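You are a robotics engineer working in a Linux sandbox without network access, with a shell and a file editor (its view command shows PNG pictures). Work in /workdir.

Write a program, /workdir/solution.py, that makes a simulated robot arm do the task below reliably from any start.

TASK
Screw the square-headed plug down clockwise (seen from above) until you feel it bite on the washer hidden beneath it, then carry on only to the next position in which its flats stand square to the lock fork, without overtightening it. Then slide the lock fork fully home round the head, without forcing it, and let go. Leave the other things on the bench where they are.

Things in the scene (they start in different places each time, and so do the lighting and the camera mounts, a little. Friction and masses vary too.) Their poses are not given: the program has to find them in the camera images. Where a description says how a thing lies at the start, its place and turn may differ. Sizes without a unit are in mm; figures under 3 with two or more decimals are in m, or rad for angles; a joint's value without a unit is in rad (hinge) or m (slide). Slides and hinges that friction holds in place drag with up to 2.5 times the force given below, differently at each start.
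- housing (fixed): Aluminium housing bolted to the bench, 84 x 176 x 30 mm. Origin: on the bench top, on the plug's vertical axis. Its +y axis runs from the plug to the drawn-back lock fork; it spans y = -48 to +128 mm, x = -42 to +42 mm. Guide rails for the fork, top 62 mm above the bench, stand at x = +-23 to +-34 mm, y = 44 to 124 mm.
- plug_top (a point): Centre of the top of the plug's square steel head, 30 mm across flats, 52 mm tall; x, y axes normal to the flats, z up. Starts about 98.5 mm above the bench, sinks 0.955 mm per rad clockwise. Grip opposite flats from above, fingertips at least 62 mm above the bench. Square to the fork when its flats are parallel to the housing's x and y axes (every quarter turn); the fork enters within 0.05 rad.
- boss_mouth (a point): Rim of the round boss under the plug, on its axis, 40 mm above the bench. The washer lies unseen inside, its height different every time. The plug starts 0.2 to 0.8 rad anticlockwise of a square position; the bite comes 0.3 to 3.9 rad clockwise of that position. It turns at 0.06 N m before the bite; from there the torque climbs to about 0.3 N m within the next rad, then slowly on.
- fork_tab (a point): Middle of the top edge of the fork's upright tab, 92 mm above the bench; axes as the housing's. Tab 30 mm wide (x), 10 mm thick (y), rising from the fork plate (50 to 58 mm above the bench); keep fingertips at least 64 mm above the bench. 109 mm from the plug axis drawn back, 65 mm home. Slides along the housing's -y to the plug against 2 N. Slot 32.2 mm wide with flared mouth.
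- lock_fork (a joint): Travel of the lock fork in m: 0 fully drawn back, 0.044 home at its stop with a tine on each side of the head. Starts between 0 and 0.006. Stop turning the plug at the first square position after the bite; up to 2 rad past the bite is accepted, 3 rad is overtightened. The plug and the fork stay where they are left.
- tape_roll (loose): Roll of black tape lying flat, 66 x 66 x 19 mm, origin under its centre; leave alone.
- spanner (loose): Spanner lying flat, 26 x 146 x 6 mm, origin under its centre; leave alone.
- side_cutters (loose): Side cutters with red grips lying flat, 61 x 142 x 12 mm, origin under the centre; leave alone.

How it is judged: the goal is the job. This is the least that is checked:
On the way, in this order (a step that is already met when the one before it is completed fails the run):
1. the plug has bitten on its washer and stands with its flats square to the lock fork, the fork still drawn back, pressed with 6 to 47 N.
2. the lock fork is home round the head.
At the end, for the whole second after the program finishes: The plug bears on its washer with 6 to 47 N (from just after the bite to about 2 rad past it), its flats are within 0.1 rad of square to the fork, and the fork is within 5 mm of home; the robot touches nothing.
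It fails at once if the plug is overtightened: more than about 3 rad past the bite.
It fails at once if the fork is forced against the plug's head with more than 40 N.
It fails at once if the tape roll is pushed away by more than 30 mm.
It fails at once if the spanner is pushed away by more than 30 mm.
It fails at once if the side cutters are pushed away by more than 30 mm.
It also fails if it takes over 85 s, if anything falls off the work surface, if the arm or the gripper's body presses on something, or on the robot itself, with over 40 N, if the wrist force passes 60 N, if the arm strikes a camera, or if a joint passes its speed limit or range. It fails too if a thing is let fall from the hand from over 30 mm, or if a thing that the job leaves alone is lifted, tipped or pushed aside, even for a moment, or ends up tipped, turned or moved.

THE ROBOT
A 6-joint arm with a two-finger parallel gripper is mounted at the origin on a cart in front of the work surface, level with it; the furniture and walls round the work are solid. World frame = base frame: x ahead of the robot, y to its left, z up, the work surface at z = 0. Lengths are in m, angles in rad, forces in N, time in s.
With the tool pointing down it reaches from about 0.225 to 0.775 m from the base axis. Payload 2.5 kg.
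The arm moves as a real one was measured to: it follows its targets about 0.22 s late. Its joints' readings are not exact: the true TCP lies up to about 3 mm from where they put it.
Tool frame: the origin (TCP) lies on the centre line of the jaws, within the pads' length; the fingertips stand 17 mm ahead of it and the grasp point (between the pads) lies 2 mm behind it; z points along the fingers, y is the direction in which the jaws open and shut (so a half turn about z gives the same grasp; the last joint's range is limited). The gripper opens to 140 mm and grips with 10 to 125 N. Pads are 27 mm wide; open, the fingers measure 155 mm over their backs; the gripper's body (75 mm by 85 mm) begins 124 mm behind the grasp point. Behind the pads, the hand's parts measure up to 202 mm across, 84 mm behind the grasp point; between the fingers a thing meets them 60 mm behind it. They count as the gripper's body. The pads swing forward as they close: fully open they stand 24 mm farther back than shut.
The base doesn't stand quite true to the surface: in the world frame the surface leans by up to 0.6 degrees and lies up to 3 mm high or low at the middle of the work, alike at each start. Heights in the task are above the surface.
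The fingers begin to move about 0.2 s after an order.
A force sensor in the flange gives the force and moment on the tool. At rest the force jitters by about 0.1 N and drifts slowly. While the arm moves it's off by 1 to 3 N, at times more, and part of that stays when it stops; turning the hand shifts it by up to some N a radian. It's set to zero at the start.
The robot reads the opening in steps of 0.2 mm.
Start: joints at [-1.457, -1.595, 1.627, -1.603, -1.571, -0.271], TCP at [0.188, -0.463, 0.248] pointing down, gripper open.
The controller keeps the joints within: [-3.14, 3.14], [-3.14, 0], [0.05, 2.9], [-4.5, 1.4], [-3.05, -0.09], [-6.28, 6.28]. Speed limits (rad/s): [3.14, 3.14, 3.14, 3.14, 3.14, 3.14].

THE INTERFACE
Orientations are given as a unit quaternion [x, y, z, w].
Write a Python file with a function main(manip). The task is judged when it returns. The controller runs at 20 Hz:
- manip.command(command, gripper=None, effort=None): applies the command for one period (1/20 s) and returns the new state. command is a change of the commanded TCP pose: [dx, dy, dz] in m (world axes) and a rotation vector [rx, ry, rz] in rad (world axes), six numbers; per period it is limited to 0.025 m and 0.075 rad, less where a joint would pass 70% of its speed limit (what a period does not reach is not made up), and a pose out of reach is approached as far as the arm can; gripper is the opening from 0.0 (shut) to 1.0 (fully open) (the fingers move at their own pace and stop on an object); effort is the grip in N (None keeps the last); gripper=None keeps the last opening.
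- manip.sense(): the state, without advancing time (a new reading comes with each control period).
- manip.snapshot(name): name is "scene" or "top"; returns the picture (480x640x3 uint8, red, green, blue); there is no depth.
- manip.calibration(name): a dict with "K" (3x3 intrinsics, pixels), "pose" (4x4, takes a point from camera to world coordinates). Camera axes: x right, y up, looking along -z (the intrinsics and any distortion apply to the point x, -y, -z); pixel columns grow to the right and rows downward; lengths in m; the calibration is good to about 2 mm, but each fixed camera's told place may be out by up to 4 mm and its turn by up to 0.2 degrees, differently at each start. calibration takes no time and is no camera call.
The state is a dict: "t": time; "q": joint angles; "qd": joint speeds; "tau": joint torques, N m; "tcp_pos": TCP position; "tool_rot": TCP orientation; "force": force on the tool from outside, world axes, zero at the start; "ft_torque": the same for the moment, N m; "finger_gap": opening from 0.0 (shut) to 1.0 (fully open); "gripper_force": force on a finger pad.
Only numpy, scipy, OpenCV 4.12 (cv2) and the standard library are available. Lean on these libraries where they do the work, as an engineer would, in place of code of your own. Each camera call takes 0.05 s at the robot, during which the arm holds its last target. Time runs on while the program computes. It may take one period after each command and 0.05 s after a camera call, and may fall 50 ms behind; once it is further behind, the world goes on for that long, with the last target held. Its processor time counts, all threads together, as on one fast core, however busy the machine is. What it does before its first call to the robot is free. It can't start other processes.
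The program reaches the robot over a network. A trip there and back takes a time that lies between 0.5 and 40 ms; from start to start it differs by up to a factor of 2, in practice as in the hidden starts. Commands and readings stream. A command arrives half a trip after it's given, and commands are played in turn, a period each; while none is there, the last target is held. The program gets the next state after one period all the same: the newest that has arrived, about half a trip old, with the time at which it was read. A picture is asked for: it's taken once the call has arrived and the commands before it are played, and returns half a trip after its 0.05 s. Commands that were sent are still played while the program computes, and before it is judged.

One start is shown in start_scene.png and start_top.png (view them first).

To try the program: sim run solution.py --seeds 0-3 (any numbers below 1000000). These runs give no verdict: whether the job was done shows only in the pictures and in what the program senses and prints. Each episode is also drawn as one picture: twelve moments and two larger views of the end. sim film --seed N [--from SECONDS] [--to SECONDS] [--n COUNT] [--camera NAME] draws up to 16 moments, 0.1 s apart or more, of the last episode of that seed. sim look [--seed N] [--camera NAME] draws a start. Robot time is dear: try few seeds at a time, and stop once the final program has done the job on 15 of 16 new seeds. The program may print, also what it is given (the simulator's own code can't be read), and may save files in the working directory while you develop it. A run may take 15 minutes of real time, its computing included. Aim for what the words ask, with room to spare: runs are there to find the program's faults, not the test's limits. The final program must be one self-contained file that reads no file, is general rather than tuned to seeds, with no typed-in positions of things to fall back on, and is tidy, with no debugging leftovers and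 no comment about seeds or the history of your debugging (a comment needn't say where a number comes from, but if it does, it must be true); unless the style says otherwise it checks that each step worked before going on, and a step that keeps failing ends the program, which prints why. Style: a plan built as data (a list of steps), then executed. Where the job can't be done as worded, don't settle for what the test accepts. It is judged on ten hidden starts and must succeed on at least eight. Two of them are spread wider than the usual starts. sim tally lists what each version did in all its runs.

View /workdir/start_scene.png

View /workdir/start_top.png

```bash
cd /workdir; ls -la; sim --help; sim run --help; sim look --help; sim film --help; nproc; python3 -c "import cv2,scipy,numpy;print(cv2.__version__,scipy.__version__,numpy.__version__)"; python3 -c "import matplotlib"
```

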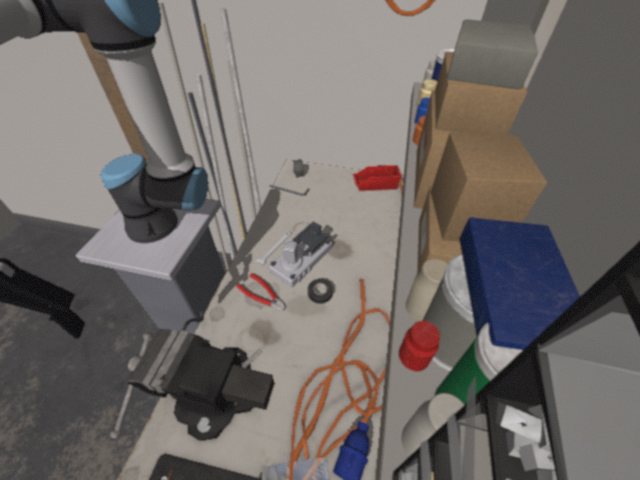

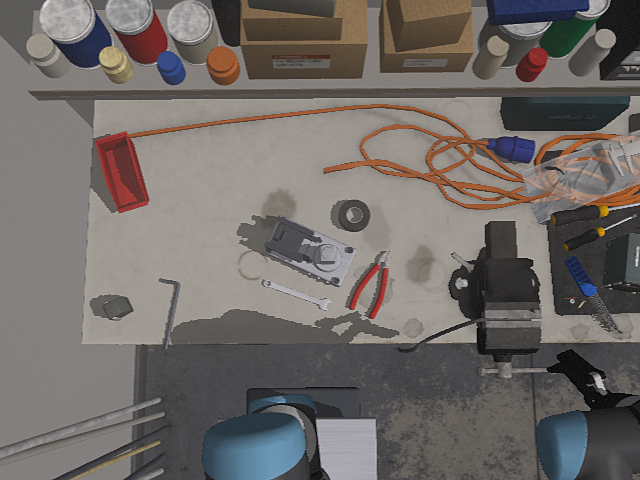

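```text
total 920
drwxr-xr-x  3 agent agent   4096 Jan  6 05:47 .
drwxr-xr-x 23 root  root    4096 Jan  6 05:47 ..
drwxr-xr-x  2 agent agent   4096 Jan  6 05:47 pics
-rw-r--r--  1 agent agent 441513 Jan  1  1970 start_scene.png
-rw-r--r--  1 agent agent 487395 Jan  1  1970 start_top.png
usage: sim [-h] {run,look,film,tally} ...

positional arguments:
  {run,look,film,tally}

options:
  -h, --help            show this help message and exit
usage: sim run [-h] [--seeds SEEDS] [--film] program

positional arguments:
  program

options:
  -h, --help     show this help message and exit
  --seeds SEEDS
  --film
usage: sim look [-h] [--seed SEED] [--camera CAMERA]

options:
  -h, --help       show this help message and exit
  --seed SEED
  --camera CAMERA
usage: sim film [-h] [--seed SEED] [--from START] [--to STOP] [--n N]
                [--camera CAMERA]

options:
  -h, --help       show this help message and exit
  --seed SEED
  --from START
  --to STOP
  --n N
  --camera CAMERA
4
4.12.0 1.16.1 2.3.5
Traceback (most recent call last):
  File "<string>", line 1, in <module>
    import matplotlib
ModuleNotFoundError: No module named 'matplotlib'
```

```bash
cd /workdir; mkdir -p data; cat > cap.py <<'E'
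import numpy as np, pickle, os
def main(m):
    d={'s':m.sense()}
    for n in('top','scene'):
        d[n]=[m.snapshot(n) for _ in range(4)]; d[n+'_cal']=m.calibration(n)
    k=len([f for f in os.listdir('data') if f.startswith('cap')])
    pickle.dump(d,open('data/cap%02d.pkl'%k,'wb'))
    if k<2: print(d['s'],d['top_cal'],d['scene_cal'])
E
time sim run cap.py --seeds 0-1; ls data pics; sim tally
```

```text
seed 0: ran (1.92 s)
  peaks (forces smoothed over 0.04 s; joint_speed as a share of its limit): {'wrist_N': 0.01, 'joint_speed': 0.0}
  printed:
    {'t': 0.0, 'q': array([-1.457304, -1.5945  ,  1.6272  , -1.6035  , -1.5708  , -0.271308]), 'qd': array([ 7.05241672e-05, -3.41182302e-04, -6.59840996e-04, -8.37601299e-04,
           -8.39195841e-04, -9.94480523e-05]), 'tau': array([ 2.67092703e-02, -2.23548937e+01, -2.37169376e+01, -2.65372601e+00,
            5.25024444e-03,  3.16036042e-03]), 'tcp_pos': array([ 0.1876908 , -0.46344425,  0.24819886]), 'tool_rot': array([ 8.29268977e-01, -5.58849679e-01, -2.04738510e-07,  2.58926631e-06]), 'force': array([0., 0., 0.]), 'ft_torque': array([-4.01364811e-05, -5.64733112e-04,  3.41612933e-04]), 'gripper_force': 0.0, 'finger_gap': 0.9997499999999999} {'K': array([[673.77705414,   0.        , 310.02632015],
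           [  0.        , 673.77705414, 233.48836737],
           [  0.        ,   0.        ,   1.        ]]), 'pose': array([[ 0.00401776,  0.9847843 , -0.17373466,  0.29650071],
           [-0.99999075,  0.00368943, -0.00221275, -0.00765708],
           [-0.0015381 ,  0.17374194,  0.98479001,  1.38074067],
           [ 0.        ,  0.        ,  0.        ,  1.        ]])} {'K': array([[327.21518684,   0.        , 317.74519677],
           [  0.        , 327.21518684, 236.42532976],
           [  0.        ,   0.        ,   1.        ]]), 'pose': array([[ 0.96461645, -0.1773528 ,  0.19509252,  0.6618941 ],
           [ 0.26266109,  0.71067069, -0.6526533 , -0.58380393],
           [-0.02289664,  0.68080332,  0.73210831,  0.70507169],
           [ 0.        ,  0.        ,  0.        ,  1.        ]])}
seed 1: ran (2.0 s)
  peaks (forces smoothed over 0.04 s; joint_speed as a share of its limit): {'wrist_N': 0.01, 'joint_speed': 0.0}
  printed:
    {'t': 0.0, 'q': array([-1.457304, -1.5945  ,  1.6272  , -1.6035  , -1.5708  , -0.271296]), 'qd': array([-3.76589933e-04, -2.59980443e-05, -5.64479267e-04, -5.95416649e-04,
            4.04983135e-04,  4.64707264e-04]), 'tau': array([ 2.84354845e-02, -2.23653321e+01, -2.37129978e+01, -2.65254385e+00,
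            1.40466475e-02,  7.38911293e-03]), 'tcp_pos': array([ 0.1876908 , -0.46344425,  0.24819886]), 'tool_rot': array([ 8.29265624e-01, -5.58854655e-01, -2.04722975e-07,  2.58926754e-06]), 'force': array([0., 0., 0.]), 'ft_torque': array([0.00654558, 0.00436347, 0.00246645]), 'gripper_force': 0.0, 'finger_gap': 0.9997499999999999} {'K': array([[673.77705414,   0.        , 310.02632015],
           [  0.        , 673.77705414, 233.48836737],
           [  0.        ,   0.        ,   1.        ]]), 'pose': array([[-1.91546233e-02,  9.88602317e-01, -1.49327019e-01,
             2.98736991e-01],
           [-9.99815861e-01, -1.87665901e-02,  4.00732373e-03,
            -1.90909911e-02],
           [ 1.15929057e-03,  1.49376281e-01,  9.88779744e-01,
             1.37778896e+00],
           [ 0.00000000e+00,  0.00000000e+00,  0.00000000e+00,
             1.00000000e+00]])} {'K': array([[327.21518684,   0.        , 317.74519677],
           [  0.        , 327.21518684, 236.42532976],
           [  0.        ,   0.        ,   1.        ]]), 'pose': array([[ 0.97076705, -0.1751229 ,  0.16414417,  0.67722115],
           [ 0.24000119,  0.71756016, -0.65384008, -0.56602156],
           [-0.00328095,  0.6741212 ,  0.73861346,  0.7096564 ],
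           [ 0.        ,  0.        ,  0.        ,  1.        ]])}
2 run
data:
cap00.pkl
cap01.pkl

pics:
version 1, cap.py: 2 runs, on seeds 0-1; peak wrist force 0 N, highest fall 0 mm, largest shift of a thing to be left alone 0 mm
The program as it stands hasn't run.

real	0m20.024s
user	0m0.036s
sys	0m0.012s
```

```bash
cd /workdir; sim run cap.py --seeds 2-11 | grep seed; ls data; cat > crop.py <<'E'
import pickle,cv2,numpy as np,glob
fs=sorted(glob.glob('data/cap*'))
T=[];S=[]
for f in fs:
    d=pickle.load(open(f,'rb'))
    T.append(cv2.resize(d['top'][0][130:360,170:450],None,fx=1.6,fy=1.6,interpolation=cv2.INTER_CUBIC))
    S.append(cv2.resize(d['scene'][0][170:350,200:420],None,fx=2,fy=2,interpolation=cv2.INTER_CUBIC))
for n,L in(('t',T),('s',S)):
    cv2.imwrite(n+'.png',np.vstack([np.hstack(L[i:i+4]) for i in range(0,12,4)])[...,::-1])
E
python3 crop.py
```

View /workdir/t.png

View /workdir/s.png

```text
seed 2: ran (1.92 s)
seed 3: ran (1.94 s)
seed 4: ran (1.92 s)
seed 5: ran (1.98 s)
seed 6: ran (1.94 s)
seed 7: ran (1.88 s)
seed 8: ran (1.97 s)
seed 9: ran (1.92 s)
seed 10: ran (1.88 s)
seed 11: ran (1.93 s)
cap00.pkl
cap01.pkl
cap02.pkl
cap03.pkl
cap04.pkl
cap05.pkl
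cap06.pkl
cap07.pkl
cap08.pkl
cap09.pkl
cap10.pkl
cap11.pkl
```

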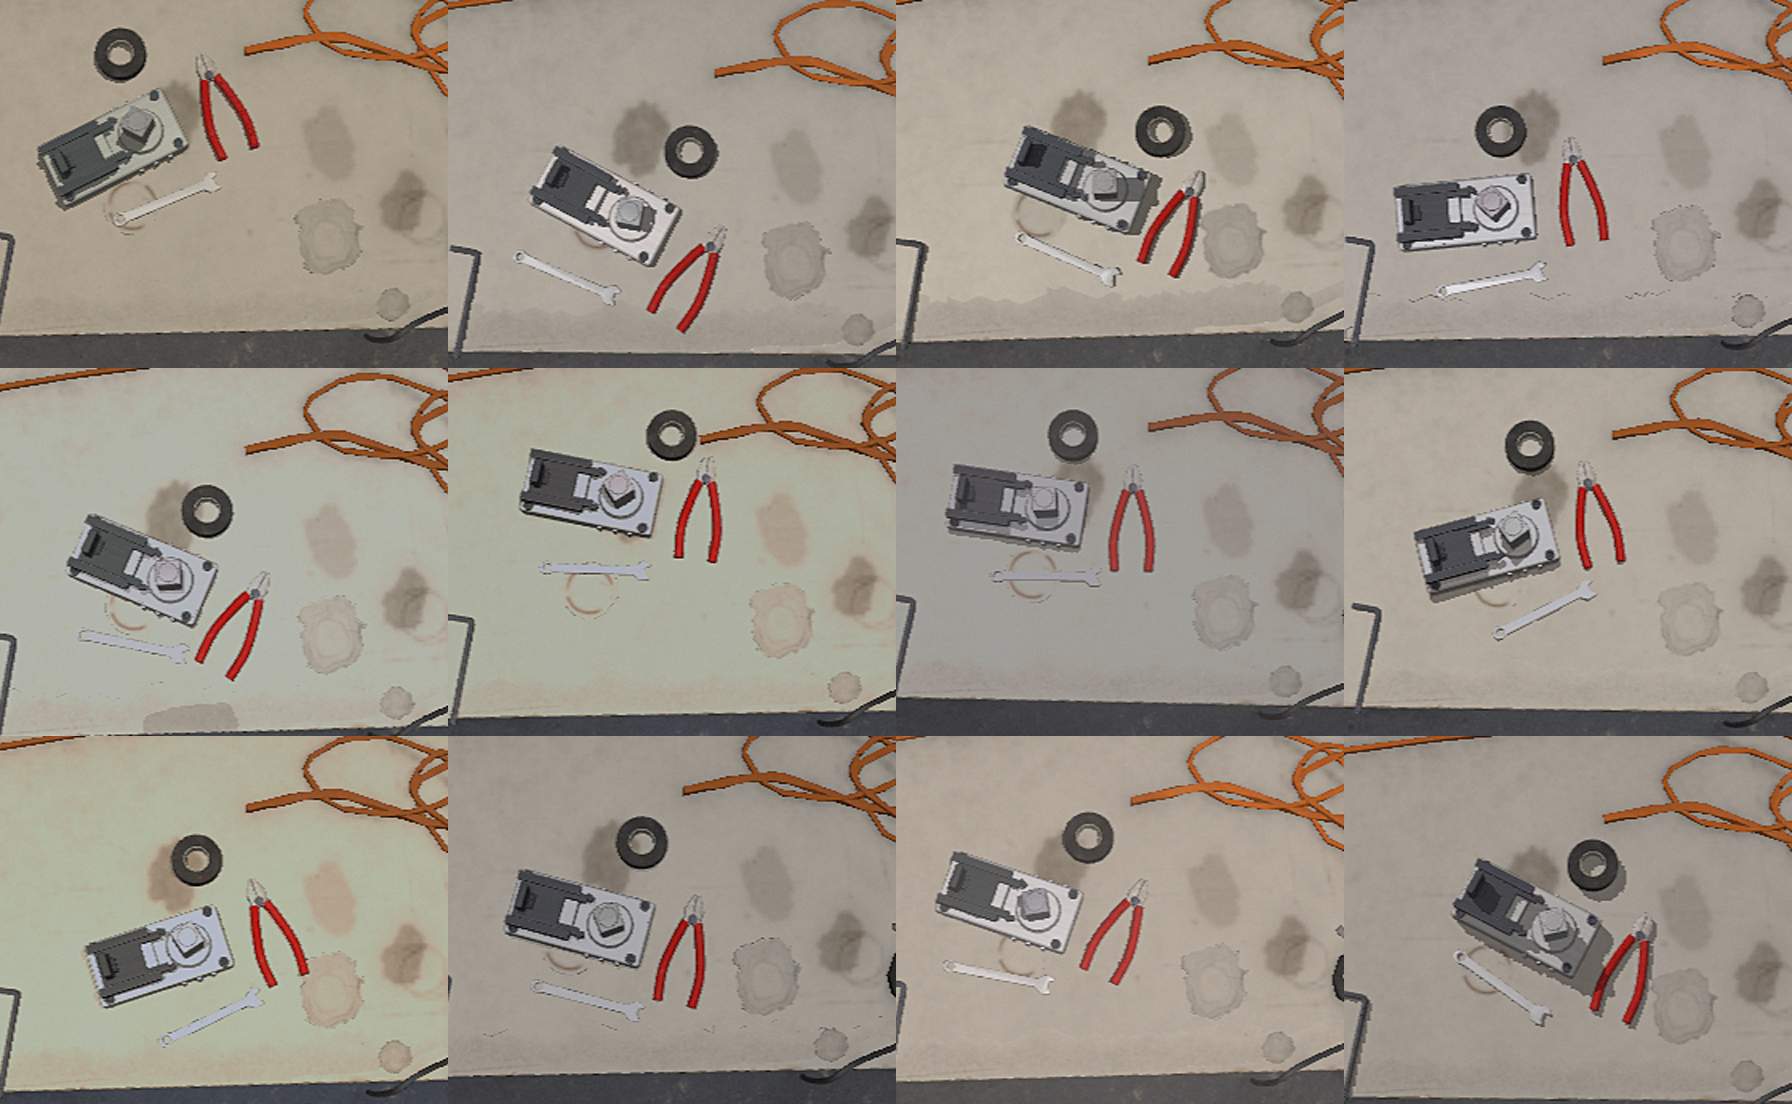

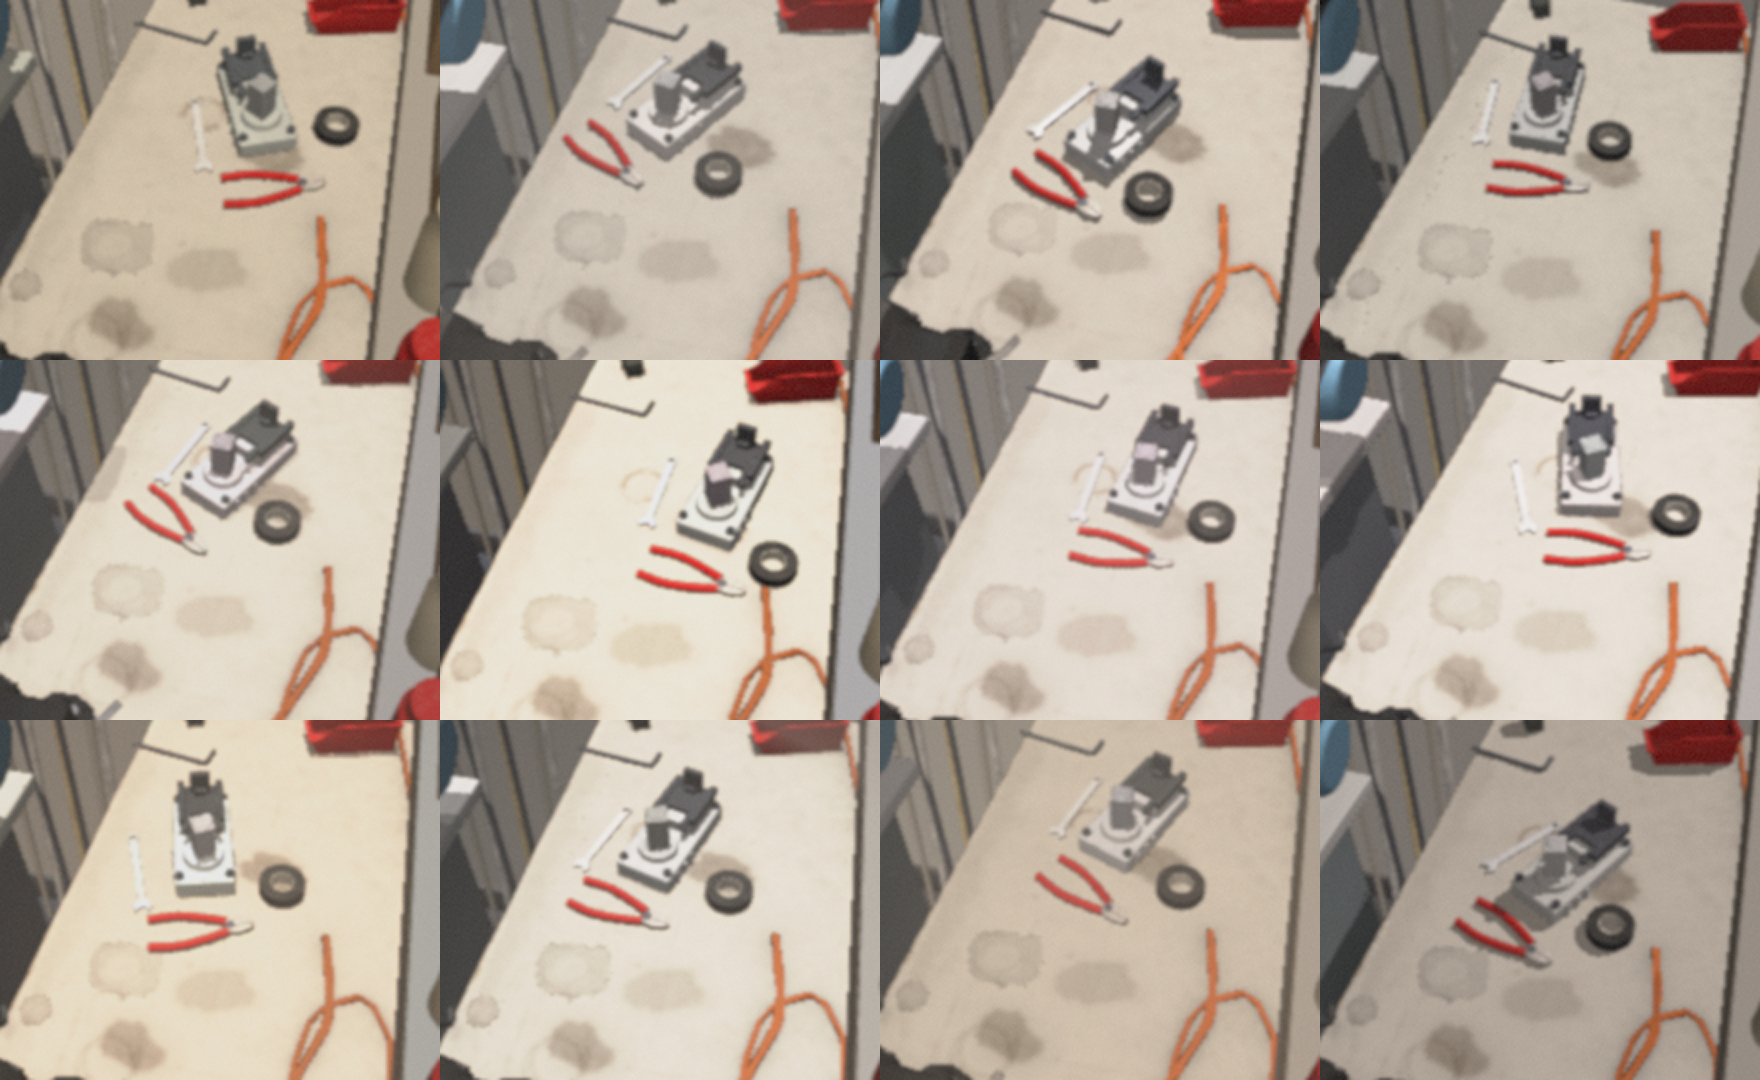

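```bash
cd /workdir; cat > crop2.py <<'E'
import pickle,cv2,numpy as np,glob
fs=sorted(glob.glob('data/cap*'))
c={0:(112,148),1:(158,205),3:(122,210),5:(142,126),8:(160,220),11:(185,185)}
T=[]
for k,(u,v) in c.items():
    d=pickle.load(open(fs[k],'rb'))
    u=int(170+u/1.6);v=int(130+v/1.6)
    a=np.array(d['top'],float); print(a.std(0).mean(), np.array(d['scene'],float).std(0).mean(), d['top_cal'].keys())
    im=a.mean(0).astype('uint8')
    T.append(cv2.resize(im[v-45:v+45,u-55:u+55],None,fx=6,fy=6,interpolation=cv2.INTER_CUBIC))
cv2.imwrite('t.png',np.vstack([np.hstack(T[i:i+3]) for i in (0,3)])[...,::-1])
E
python3 crop2.py
```

View /workdir/t.png

```text
1.2885350952519203 1.13692691350759 dict_keys(['K', 'pose'])
1.268313340751574 1.0717808774607163 dict_keys(['K', 'pose'])
1.2864771272787028 1.1528124031444724 dict_keys(['K', 'pose'])
1.3631631183077206 1.1297301465341185 dict_keys(['K', 'pose'])
1.3320240778767383 1.055114521908693 dict_keys(['K', 'pose'])
1.3239116377725635 1.196606871920734 dict_keys(['K', 'pose'])
```

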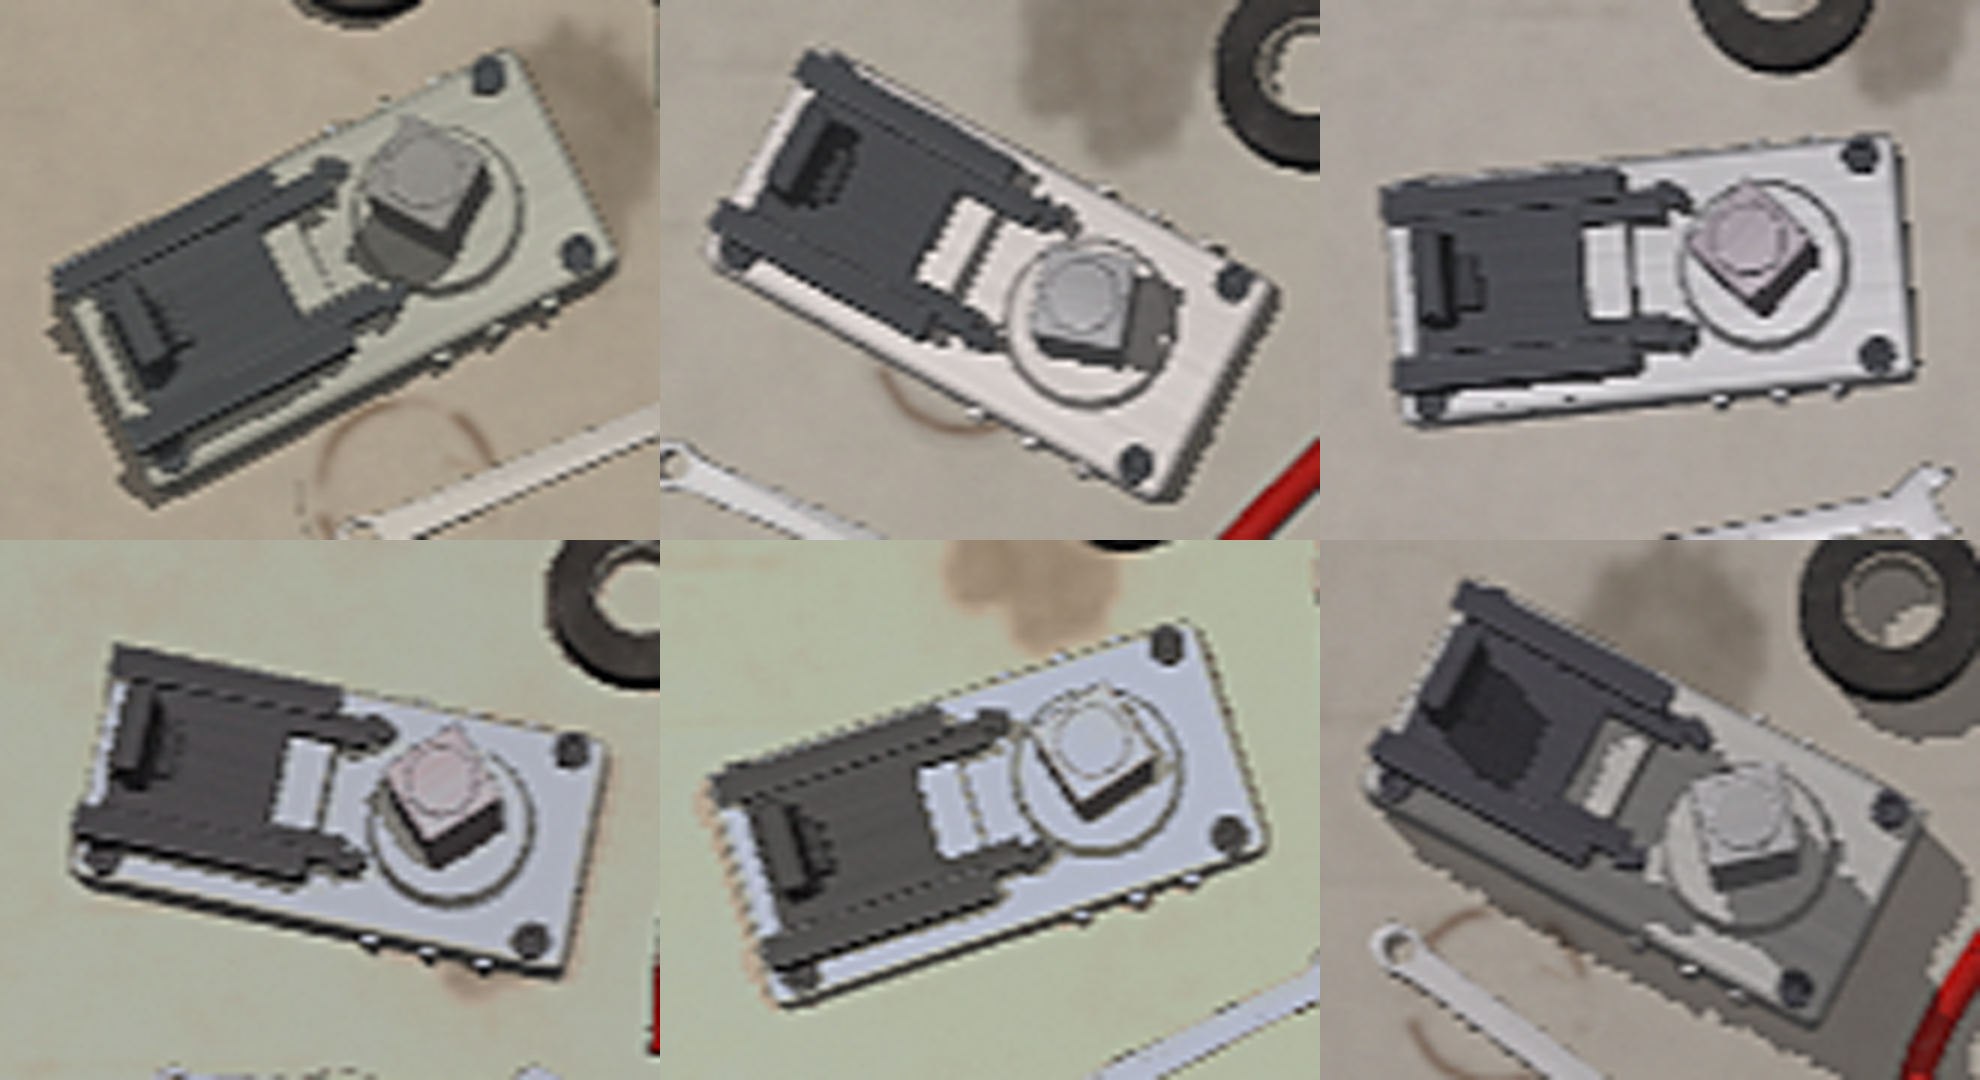

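```bash
cd /workdir; cat > vis.py <<'E'
import cv2
import numpy as np

MM = 1e-3
QUARTER = np.pi / 2

def rot_z(angle):
    c, s = np.cos(angle), np.sin(angle)
    return np.array([[c, -s, 0.0], [s, c, 0.0], [0.0, 0.0, 1.0]])

class View:
    def __init__(self, pictures, calibration):
        self.image = np.log(np.mean(pictures, axis=(0, 3)) + 10.0).astype(np.float32)
        self.K = np.asarray(calibration["K"])
        self.pose = np.asarray(calibration["pose"])
    def project(self, points):
        p = ((points - self.pose[:3, 3]) @ self.pose[:3, :3] * [1, -1, -1]) @ self.K.T
        return p[..., :2] / p[..., 2:]

def coarse(view):
    cell=3*MM
    xs=np.arange(0.20,0.90,cell); ys=np.arange(-0.45,0.45,cell)
    X,Y=np.meshgrid(xs,ys)
    uv=view.project(np.dstack([X,Y,np.full_like(X,0.05)])).astype(np.float32)
    plan=cv2.remap(cv2.GaussianBlur(view.image,(0,0),0.8),uv,None,cv2.INTER_LINEAR,borderMode=cv2.BORDER_REPLICATE)
    n=34
    g=np.arange(-n,n+1)*3.0
    gx,gy=np.meshgrid(g,g)
    out=[]
    for yaw in np.arange(-np.pi,np.pi,0.08):
        c,s=np.cos(yaw),np.sin(yaw)
        x=np.abs(c*gx+s*gy); y=-s*gx+c*gy+40
        mask=(x<48)&(y>-50)&(y<134)
        dark=((x<34)&(y>59)&(y<118))|((x>16)&(x<34)&(y>44)&(y<124))|((x>16)&(x<26)&(y>24)&(y<60))|(np.hypot(x-33,y+39)<6)
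        r=cv2.matchTemplate(plan,(~dark).astype(np.float32),cv2.TM_CCOEFF_NORMED,mask=mask.astype(np.float32))
        _,sc,_,(i,j)=cv2.minMaxLoc(np.nan_to_num(r,nan=0,posinf=0,neginf=0))
        out.append((sc,xs[i+n]+s*0.04,ys[j+n]-c*0.04,yaw))
    out.sort(reverse=True)
    b=out[0]
    sec=[o for o in out if np.hypot(o[1]-b[1],o[2]-b[2])>0.1][0]
    return b,sec
if __name__=='__main__':
    import pickle,glob,time
    cv2.setNumThreads(1)
    R=[]
    for f in sorted(glob.glob('data/cap*')):
        d=pickle.load(open(f,'rb')); v=View(d['top'],d['top_cal'])
        t=time.time(); b,s=coarse(v); print(np.round(b,3),np.round(s,3),time.time()-t); R.append((v,b))
    pickle.dump([b for v,b in R],open('data/coarse.pkl','wb'))
    from scipy.optimize import least_squares
    def rect(v,p,z,st=1.0):
        Y,X=np.meshgrid(np.arange(-60,140,st),np.arange(-55,55,st))
        P=np.dstack([X,Y,np.full_like(X,z)])*MM@rot_z(p[2]).T+[p[0],p[1],0]
        return cv2.remap(v.image,v.project(P).astype(np.float32),None,cv2.INTER_CUBIC)
    ps=[np.array(b[1:]) for v,b in R]
    def nm(a):
        a=cv2.GaussianBlur(a,(0,0),1.5)[18:-18,80:190]; return ((a-a.mean())/a.std()).ravel()
    for it in range(8):
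        m=np.mean([nm(rect(v,p,58)) for (v,b),p in zip(R,ps)],0)
        for (v,b),p in zip(R,ps):
            J=np.array([(nm(rect(v,p+e,58))-nm(rect(v,p-e,58)))/2 for e in np.diag([5e-4,5e-4,5e-3])]).T
            p+=np.linalg.lstsq(J,m-nm(rect(v,p,58)),rcond=None)[0]*[5e-4,5e-4,5e-3]
    o=[]
    for z in(32,58):
        a=np.mean([rect(v,p,z,1/6) for (v,b),p in zip(R,ps)],0)
        a=cv2.cvtColor(cv2.normalize(a,None,0,255,cv2.NORM_MINMAX).astype('uint8'),cv2.COLOR_GRAY2BGR)
        for y in range(-60,140,10):
            cv2.putText(a,str(y),((y+60)*6-8,12),0,0.4,(0,0,255))
            for x in range(-50,55,10): cv2.circle(a,((y+60)*6,(x+55)*6),2 if x else 3,(0,0,255),-1)
        o.append(a)
    cv2.imwrite('t.png',np.vstack(o))
E
python3 vis.py
```

View /workdir/t.png

```text
[ 0.712  0.47   0.236 -2.662] [ 0.689  0.476 -0.085 -2.502] 1.0926446914672852
[ 0.798  0.466  0.046 -0.502] [0.764 0.544 0.201 2.698] 1.0626695156097412
[0.717 0.562 0.162 2.698] [ 0.716  0.487  0.003 -0.422] 1.002638578414917
[0.786 0.46  0.077 0.058] [ 0.71   0.37   0.164 -1.542] 0.8245949745178223
[ 0.764  0.484  0.042 -0.422] [0.736 0.556 0.198 2.698] 0.759667158126831
[ 0.72   0.58   0.045 -0.182] [0.711 0.613 0.216 2.938] 0.9888019561767578
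[ 0.729  0.547  0.068 -0.102] [0.724 0.559 0.244 3.098] 0.9500267505645752
[0.684 0.524 0.064 0.298] [ 0.682  0.472  0.23  -2.822] 1.0693347454071045
[0.778 0.476 0.019 0.298] [ 0.722  0.427  0.189 -2.902] 1.0817968845367432
[ 0.785  0.484  0.039 -0.262] [0.722 0.532 0.209 2.858] 1.0589301586151123
[ 0.796  0.511  0.067 -0.342] [0.768 0.565 0.233 2.858] 0.9952175617218018
[ 0.751  0.499  0.004 -0.502] [ 0.721  0.466  0.125 -2.102] 1.1525599956512451
```

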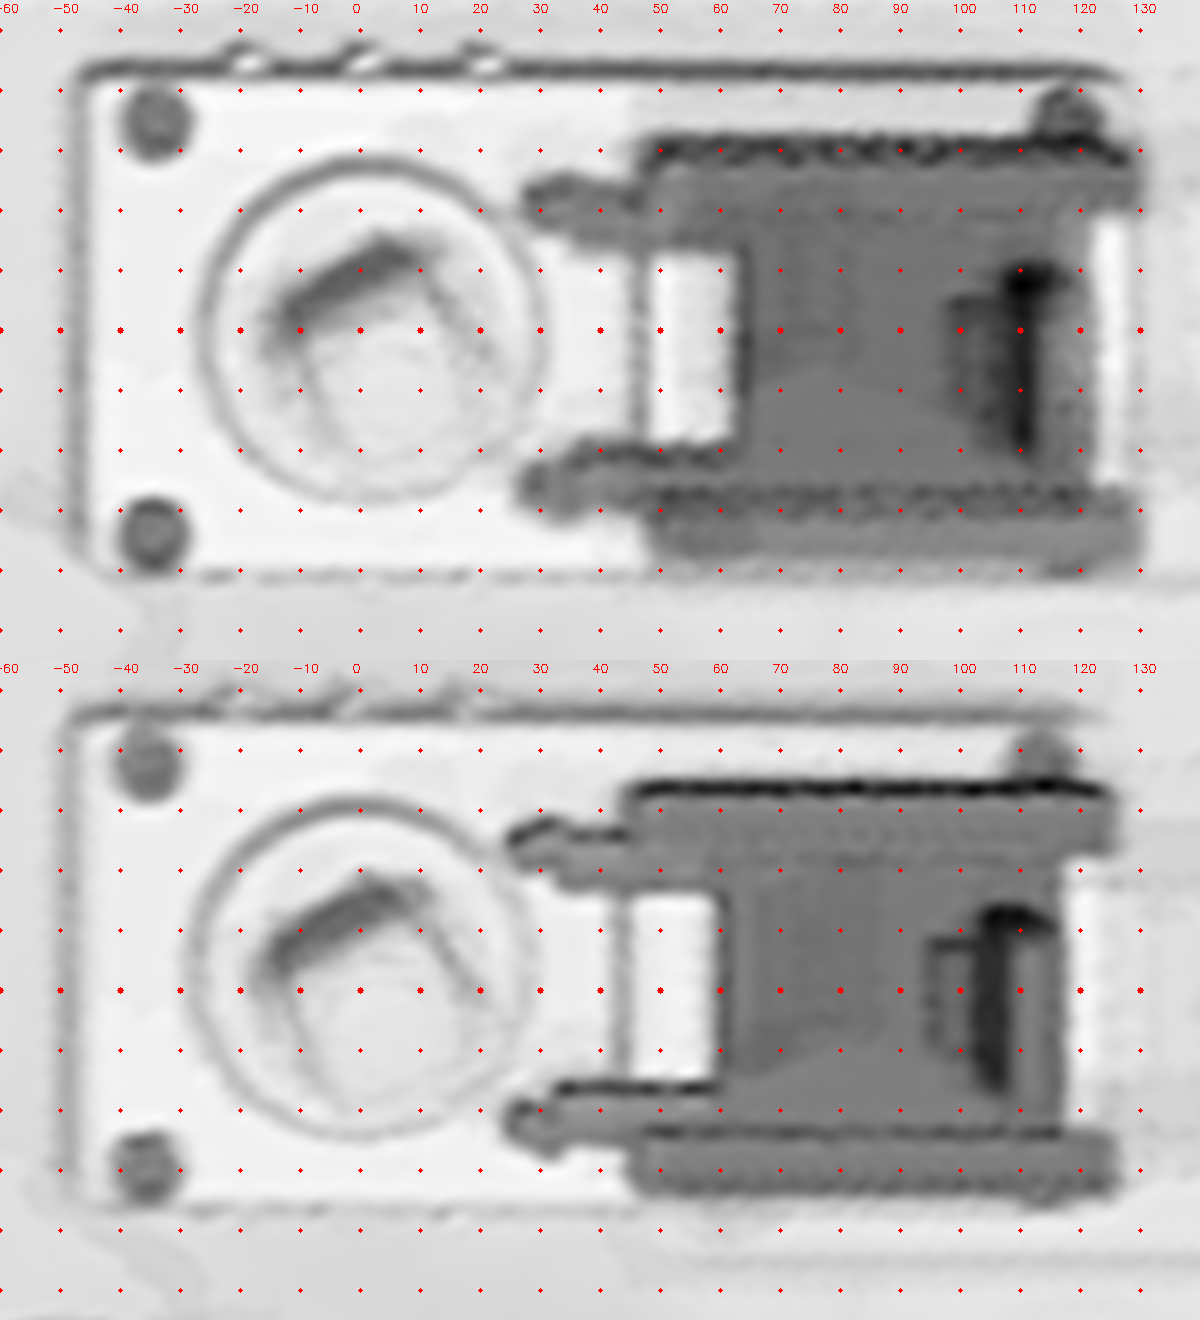

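```bash
cd /workdir; cat > vis.py <<'E'
import cv2
import numpy as np
from scipy.optimize import least_squares
from scipy.spatial.transform import Rotation

MM = 1e-3
QUARTER = np.pi / 2


class StepFailed(Exception):
    """A step's check did not pass."""


def rot_z(angle):
    c, s = np.cos(angle), np.sin(angle)
    return np.array([[c, -s, 0.0], [s, c, 0.0], [0.0, 0.0, 1.0]])


# ---------------------------------------------------------------- seeing

class View:
    """A camera's log-brightness picture with its calibration."""

    def __init__(self, pictures, calibration):
        self.image = np.log(np.mean(pictures, axis=(0, 3)) + 30.0).astype(np.float32)
        self.K = np.asarray(calibration["K"])
        self.pose = np.asarray(calibration["pose"])

    def project(self, points):
        p = ((points - self.pose[:3, 3]) @ self.pose[:3, :3] * [1, -1, -1]) @ self.K.T
        return p[..., :2] / p[..., 2:]


def box(x0, x1, y0, y1):
    x0, x1 = sorted((x0, x1))
    return np.array([[x0, y0], [x1, y0], [x1, y1], [x0, y1]], float)


def disc(x, y, radius, corners):
    a = np.linspace(0, 2 * np.pi, corners, endpoint=False)
    return np.c_[x + radius * np.cos(a), y + radius * np.sin(a)]


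def housing_parts(head_turn, travel):
    """Upright prisms (material, outline, bottom, top) in housing mm, in drawing order."""
    sides, slid = (-1, 1), [0, -travel]
    return [
        ("body", box(-42, 42, -48, 128), 0, 30),
        *[("dark", disc(34 * s, y, 6.3, 10), 30, 33) for s in sides for y in (-36, 116)],
        ("groove", disc(0, 0, 29, 24), 30, 38),
        ("body", disc(0, 0, 27.5, 24), 38, 40),
        ("body", box(-34, 34, 44, 124), 30, 50),
        *[("dark", box(19 * s, 26 * s, 27, 37) + slid, 50, 58) for s in sides],
        *[("dark", box(16.1 * s, 25 * s, 35, 63) + slid, 50, 58) for s in sides],
        ("dark", box(-25, 25, 62, 119) + slid, 50, 58),
        *[("dark", box(23 * s, 34 * s, 44, 124), 56, 62) for s in sides],
        ("dark", box(-15, 15, 104, 114) + slid, 58, 92),
        ("head", box(-15, 15, -15, 15) @ rot_z(head_turn)[:2, :2].T, 46.5, 98.5),
    ]


def housing_candidates(view, count=3):
    """Best rough poses (x, y, yaw) from matching a plan-view template over the arm's reach."""
    cell, half, middle = 3.0, 34, 40.0
    xs, ys = np.arange(200, 900, cell) * MM, np.arange(-480, 480, cell) * MM
    gx, gy = np.meshgrid(xs, ys)
    pixels = view.project(np.dstack([gx, gy, np.full_like(gx, 50 * MM)])).astype(np.float32)
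    plan = cv2.remap(view.image, pixels, None, cv2.INTER_LINEAR, borderMode=cv2.BORDER_REPLICATE)

    def band_pass(image):
        return cv2.GaussianBlur(image, (0, 0), 1.0) - cv2.GaussianBlur(image, (0, 0), 4.0)

    plan, found = band_pass(plan), []
    for yaw in np.arange(-np.pi, np.pi, 0.07):
        template = np.ones((2 * half + 1,) * 2, np.float32)
        for material, outline, _, _ in housing_parts(0.5, 3.0):
            if material == "dark":
                corners = (outline - [0, middle]) @ rot_z(yaw)[:2, :2].T / cell + half
                cv2.fillConvexPoly(template, np.int32(np.round(corners * 16)), 0.0, shift=4)
        scores = cv2.matchTemplate(plan, band_pass(template), cv2.TM_CCOEFF_NORMED)
        _, score, _, (i, j) = cv2.minMaxLoc(scores)
        origin = [xs[i + half], ys[j + half]] - rot_z(yaw)[:2, 1] * middle * MM
        found.append((score, np.append(origin, yaw)))
    best = []
    for _, pose in sorted(found, key=lambda f: -f[0]):
        if all(np.linalg.norm(pose[:2] - other[:2]) > 25 * MM for other in best):
            best.append(pose)
    return best[:count]


class HousingFit:
    """Compares a picture with a drawing of the housing whose shades are fitted to it.

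    Parameters: x, y (mm), yaw, the head's turn from square (rad), the fork's travel (mm).
    """

    FINE = 5
    HALF = 62
    STEPS = np.array([0.7, 0.7, 0.01, 0.06, 1.0])
    MATERIALS = ("body", "groove", "dark", "head")

    def __init__(self, view, pose):
        self.view = view
        self.start = np.array([pose[0] / MM, pose[1] / MM, pose[2], 0.5, 3.0])
        middle = self.pixels(self.start, np.array([[0.0, 40.0]]), 40)[0]
        self.corner = np.round(middle) - self.HALF
        self.size = 2 * self.HALF + 1
        patch = cv2.getRectSubPix(view.image, (self.size,) * 2, tuple(np.round(middle)))
        mask = np.zeros(patch.shape, np.uint8)
        border = self.pixels(self.start, box(-50, 50, -56, 136), 35) - self.corner
        self.mask = cv2.fillConvexPoly(mask, np.int32(border), 1) > 0
        self.seen = cv2.GaussianBlur(patch, (0, 0), 0.8)[self.mask]

    def pixels(self, p, outline, height):
        local = np.c_[outline, np.full(len(outline), height)]
        return self.view.project((local @ rot_z(p[2]).T + [p[0], p[1], 0]) * MM)

    def draw(self, p):
        """A fine picture of labels: per material, one for its top and four for its sides."""
        labels = np.zeros((self.size * self.FINE,) * 2, np.uint8)
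        camera = ((self.view.pose[:3, 3] / MM - [p[0], p[1], 0]) @ rot_z(p[2]))[:2]
        for material, outline, bottom, top in housing_parts(p[3], p[4]):
            label = 1 + 5 * self.MATERIALS.index(material)
            low, high = (np.int32((self.pixels(p, outline, z) - self.corner + 0.5) * self.FINE * 16 - 8)
                         for z in (bottom, top))
            for i in range(len(outline)):
                edge, sight = outline[i] - outline[i - 1], camera - outline[i]
                if edge[1] * sight[0] - edge[0] * sight[1] > 0:
                    face = np.array([low[i - 1], low[i], high[i], high[i - 1]])
                    cv2.fillConvexPoly(labels, face, label + 1 + 4 * i // len(outline), shift=4)
            cv2.fillConvexPoly(labels, high, label, shift=4)
        return labels

    def sample(self, fine):
        coarse = cv2.resize(fine, (self.size,) * 2, interpolation=cv2.INTER_AREA)
        return cv2.GaussianBlur(coarse, (0, 0), 0.7)[self.mask]

    def fit_shades(self, p):
        labels = self.draw(p)
        count = 1 + 5 * len(self.MATERIALS)
        cover = np.array([self.sample(np.float32(labels == k)) for k in range(count)], float)
        mean = self.seen.mean()
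        shades = np.full(256, mean, np.float32)
        shades[:count] += np.linalg.solve(cover @ cover.T + 0.2 * np.eye(count), cover @ (self.seen - mean))
        return shades

    def residual(self, p, shades):
        return np.float64(self.sample(cv2.LUT(self.draw(p), shades)) - self.seen)

    def jacobian(self, p, shades):
        return np.transpose([(self.residual(p + d, shades) - self.residual(p - d, shades)) / (2 * d.max())
                             for d in np.diag(self.STEPS)])

    def refine(self, p, rounds):
        for _ in range(rounds):
            p = least_squares(self.residual, p, self.jacobian, x_scale=self.STEPS, loss="soft_l1",
                              f_scale=0.1, max_nfev=5, args=(self.fit_shades(p),)).x
        return p

    def quality(self, p):
        """The share of the picture's variance that the drawing explains."""
        return 1 - np.var(self.residual(p, self.fit_shades(p))) / np.var(self.seen)


def find_housing(view):
    """The housing's parameters (see HousingFit) and the quality of their fit."""
    fits = [HousingFit(view, pose) for pose in housing_candidates(view)]
    fit, p = max(((f, f.refine(f.start, 1)) for f in fits), key=lambda fp: fp[0].quality(fp[1]))
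    p = fit.refine(p, 1)
    p = max((np.r_[p[:3], turn, p[4]] for turn in np.arange(0.1, 0.95, 0.1)), key=fit.quality)
    p = fit.refine(p, 2)
    return p, fit.quality(p)
E
cat > tv.py <<'E'
from vis import *
import pickle,glob,time
cv2.setNumThreads(1)
o=[]
for f in sorted(glob.glob('data/cap*')):
    d=pickle.load(open(f,'rb')); v=View(d['top'],d['top_cal'])
    t=time.process_time(); p,q=find_housing(v); t=time.process_time()-t
    c=housing_candidates(v); qs=[(lambda f:f.quality(f.refine(f.start,1)))(HousingFit(v,x)) for x in c]
    v2=View(d['scene'],d['scene_cal']); f2=HousingFit(v2,[p[0]*MM,p[1]*MM,p[2]]); p2=f2.refine(p,6)
    print(np.round(p,3),round(q,3),round(t,1),np.round(qs,2),np.round(p2-p,3))
    F=HousingFit(v,[p[0]*MM,p[1]*MM,p[2]]); L=F.draw(p); u,w=F.corner.astype(int)
    im=cv2.resize(d['top'][0][w:w+F.size,u:u+F.size],None,fx=5,fy=5,interpolation=cv2.INTER_CUBIC)
    im[(L!=np.roll(L,1,0))|(L!=np.roll(L,1,1))]=(255,0,0); o.append(im[100:-100,60:-60])
cv2.imwrite('t.png',np.vstack([np.hstack(o[i:i+4]) for i in range(0,12,4)])[...,::-1])
E
OMP_NUM_THREADS=1 python3 -c "import numpy as np;np.set_printoptions(suppress=True,linewidth=200);exec(open('tv.py').read())"
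```

View /workdir/t.png

```text
[548.384  81.655   0.448   0.614   4.638] 0.812 0.8 [0.81 0.59 0.47] [ 3.733 -6.116 -0.001  0.11   0.629]
[467.034  46.51   -0.487   0.3     3.985] 0.883 0.8 [0.88 0.67 0.57] [-4.984  3.861  0.008  0.283 -4.878]
[487.987   2.095  -0.414   0.377   1.748] 0.732 0.8 [0.73 0.19 0.25] [-4.137 -0.33   0.008  0.264 -2.455]
[463.03   78.368   0.08    0.731   3.496] 0.928 0.8 [0.92 0.57 0.5 ] [ 0.821  0.233  0.006 -0.202  0.418]
[483.779  42.205  -0.424   0.5     5.399] 0.935 0.7 [0.94 0.66 0.59] [ 0.214 -0.503  0.006  0.072 -2.168]
[577.468  46.46   -0.22    0.799   3.004] 0.93 0.7 [0.92 0.57 0.45] [ 1.676 -0.368  0.003 -0.143 -2.106]
[544.035  69.91   -0.125   0.21    4.5  ] 0.904 0.8 [0.9  0.64 0.44] [-0.423  2.443 -0.006 -0.014 -1.908]
[522.813  66.699   0.279   0.306   5.599] 0.865 0.9 [0.86 0.6  0.47] [-8.112  1.861  0.035  0.749 -1.712]
[474.353  20.497   0.285   0.271   3.014] 0.943 0.8 [0.94 0.56 0.64] [ 3.741  0.055  0.005 -0.027  1.648]
[484.104  38.626  -0.275   0.602   0.539] 0.94 0.8 [0.94 0.59 0.34] [-2.455 -0.687 -0.004 -0.053 -2.846]
[512.048  68.301  -0.356   0.476   4.738] 0.919 0.8 [0.91 0.42 0.63] [ 0.732  3.423  0.002  0.061 -3.134]
[500.777   3.042  -0.47    0.717   1.31 ] 0.782 1.0 [0.78 0.39 0.56] [ 2.006 -0.102 -0.012 -0.103  0.692]
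```

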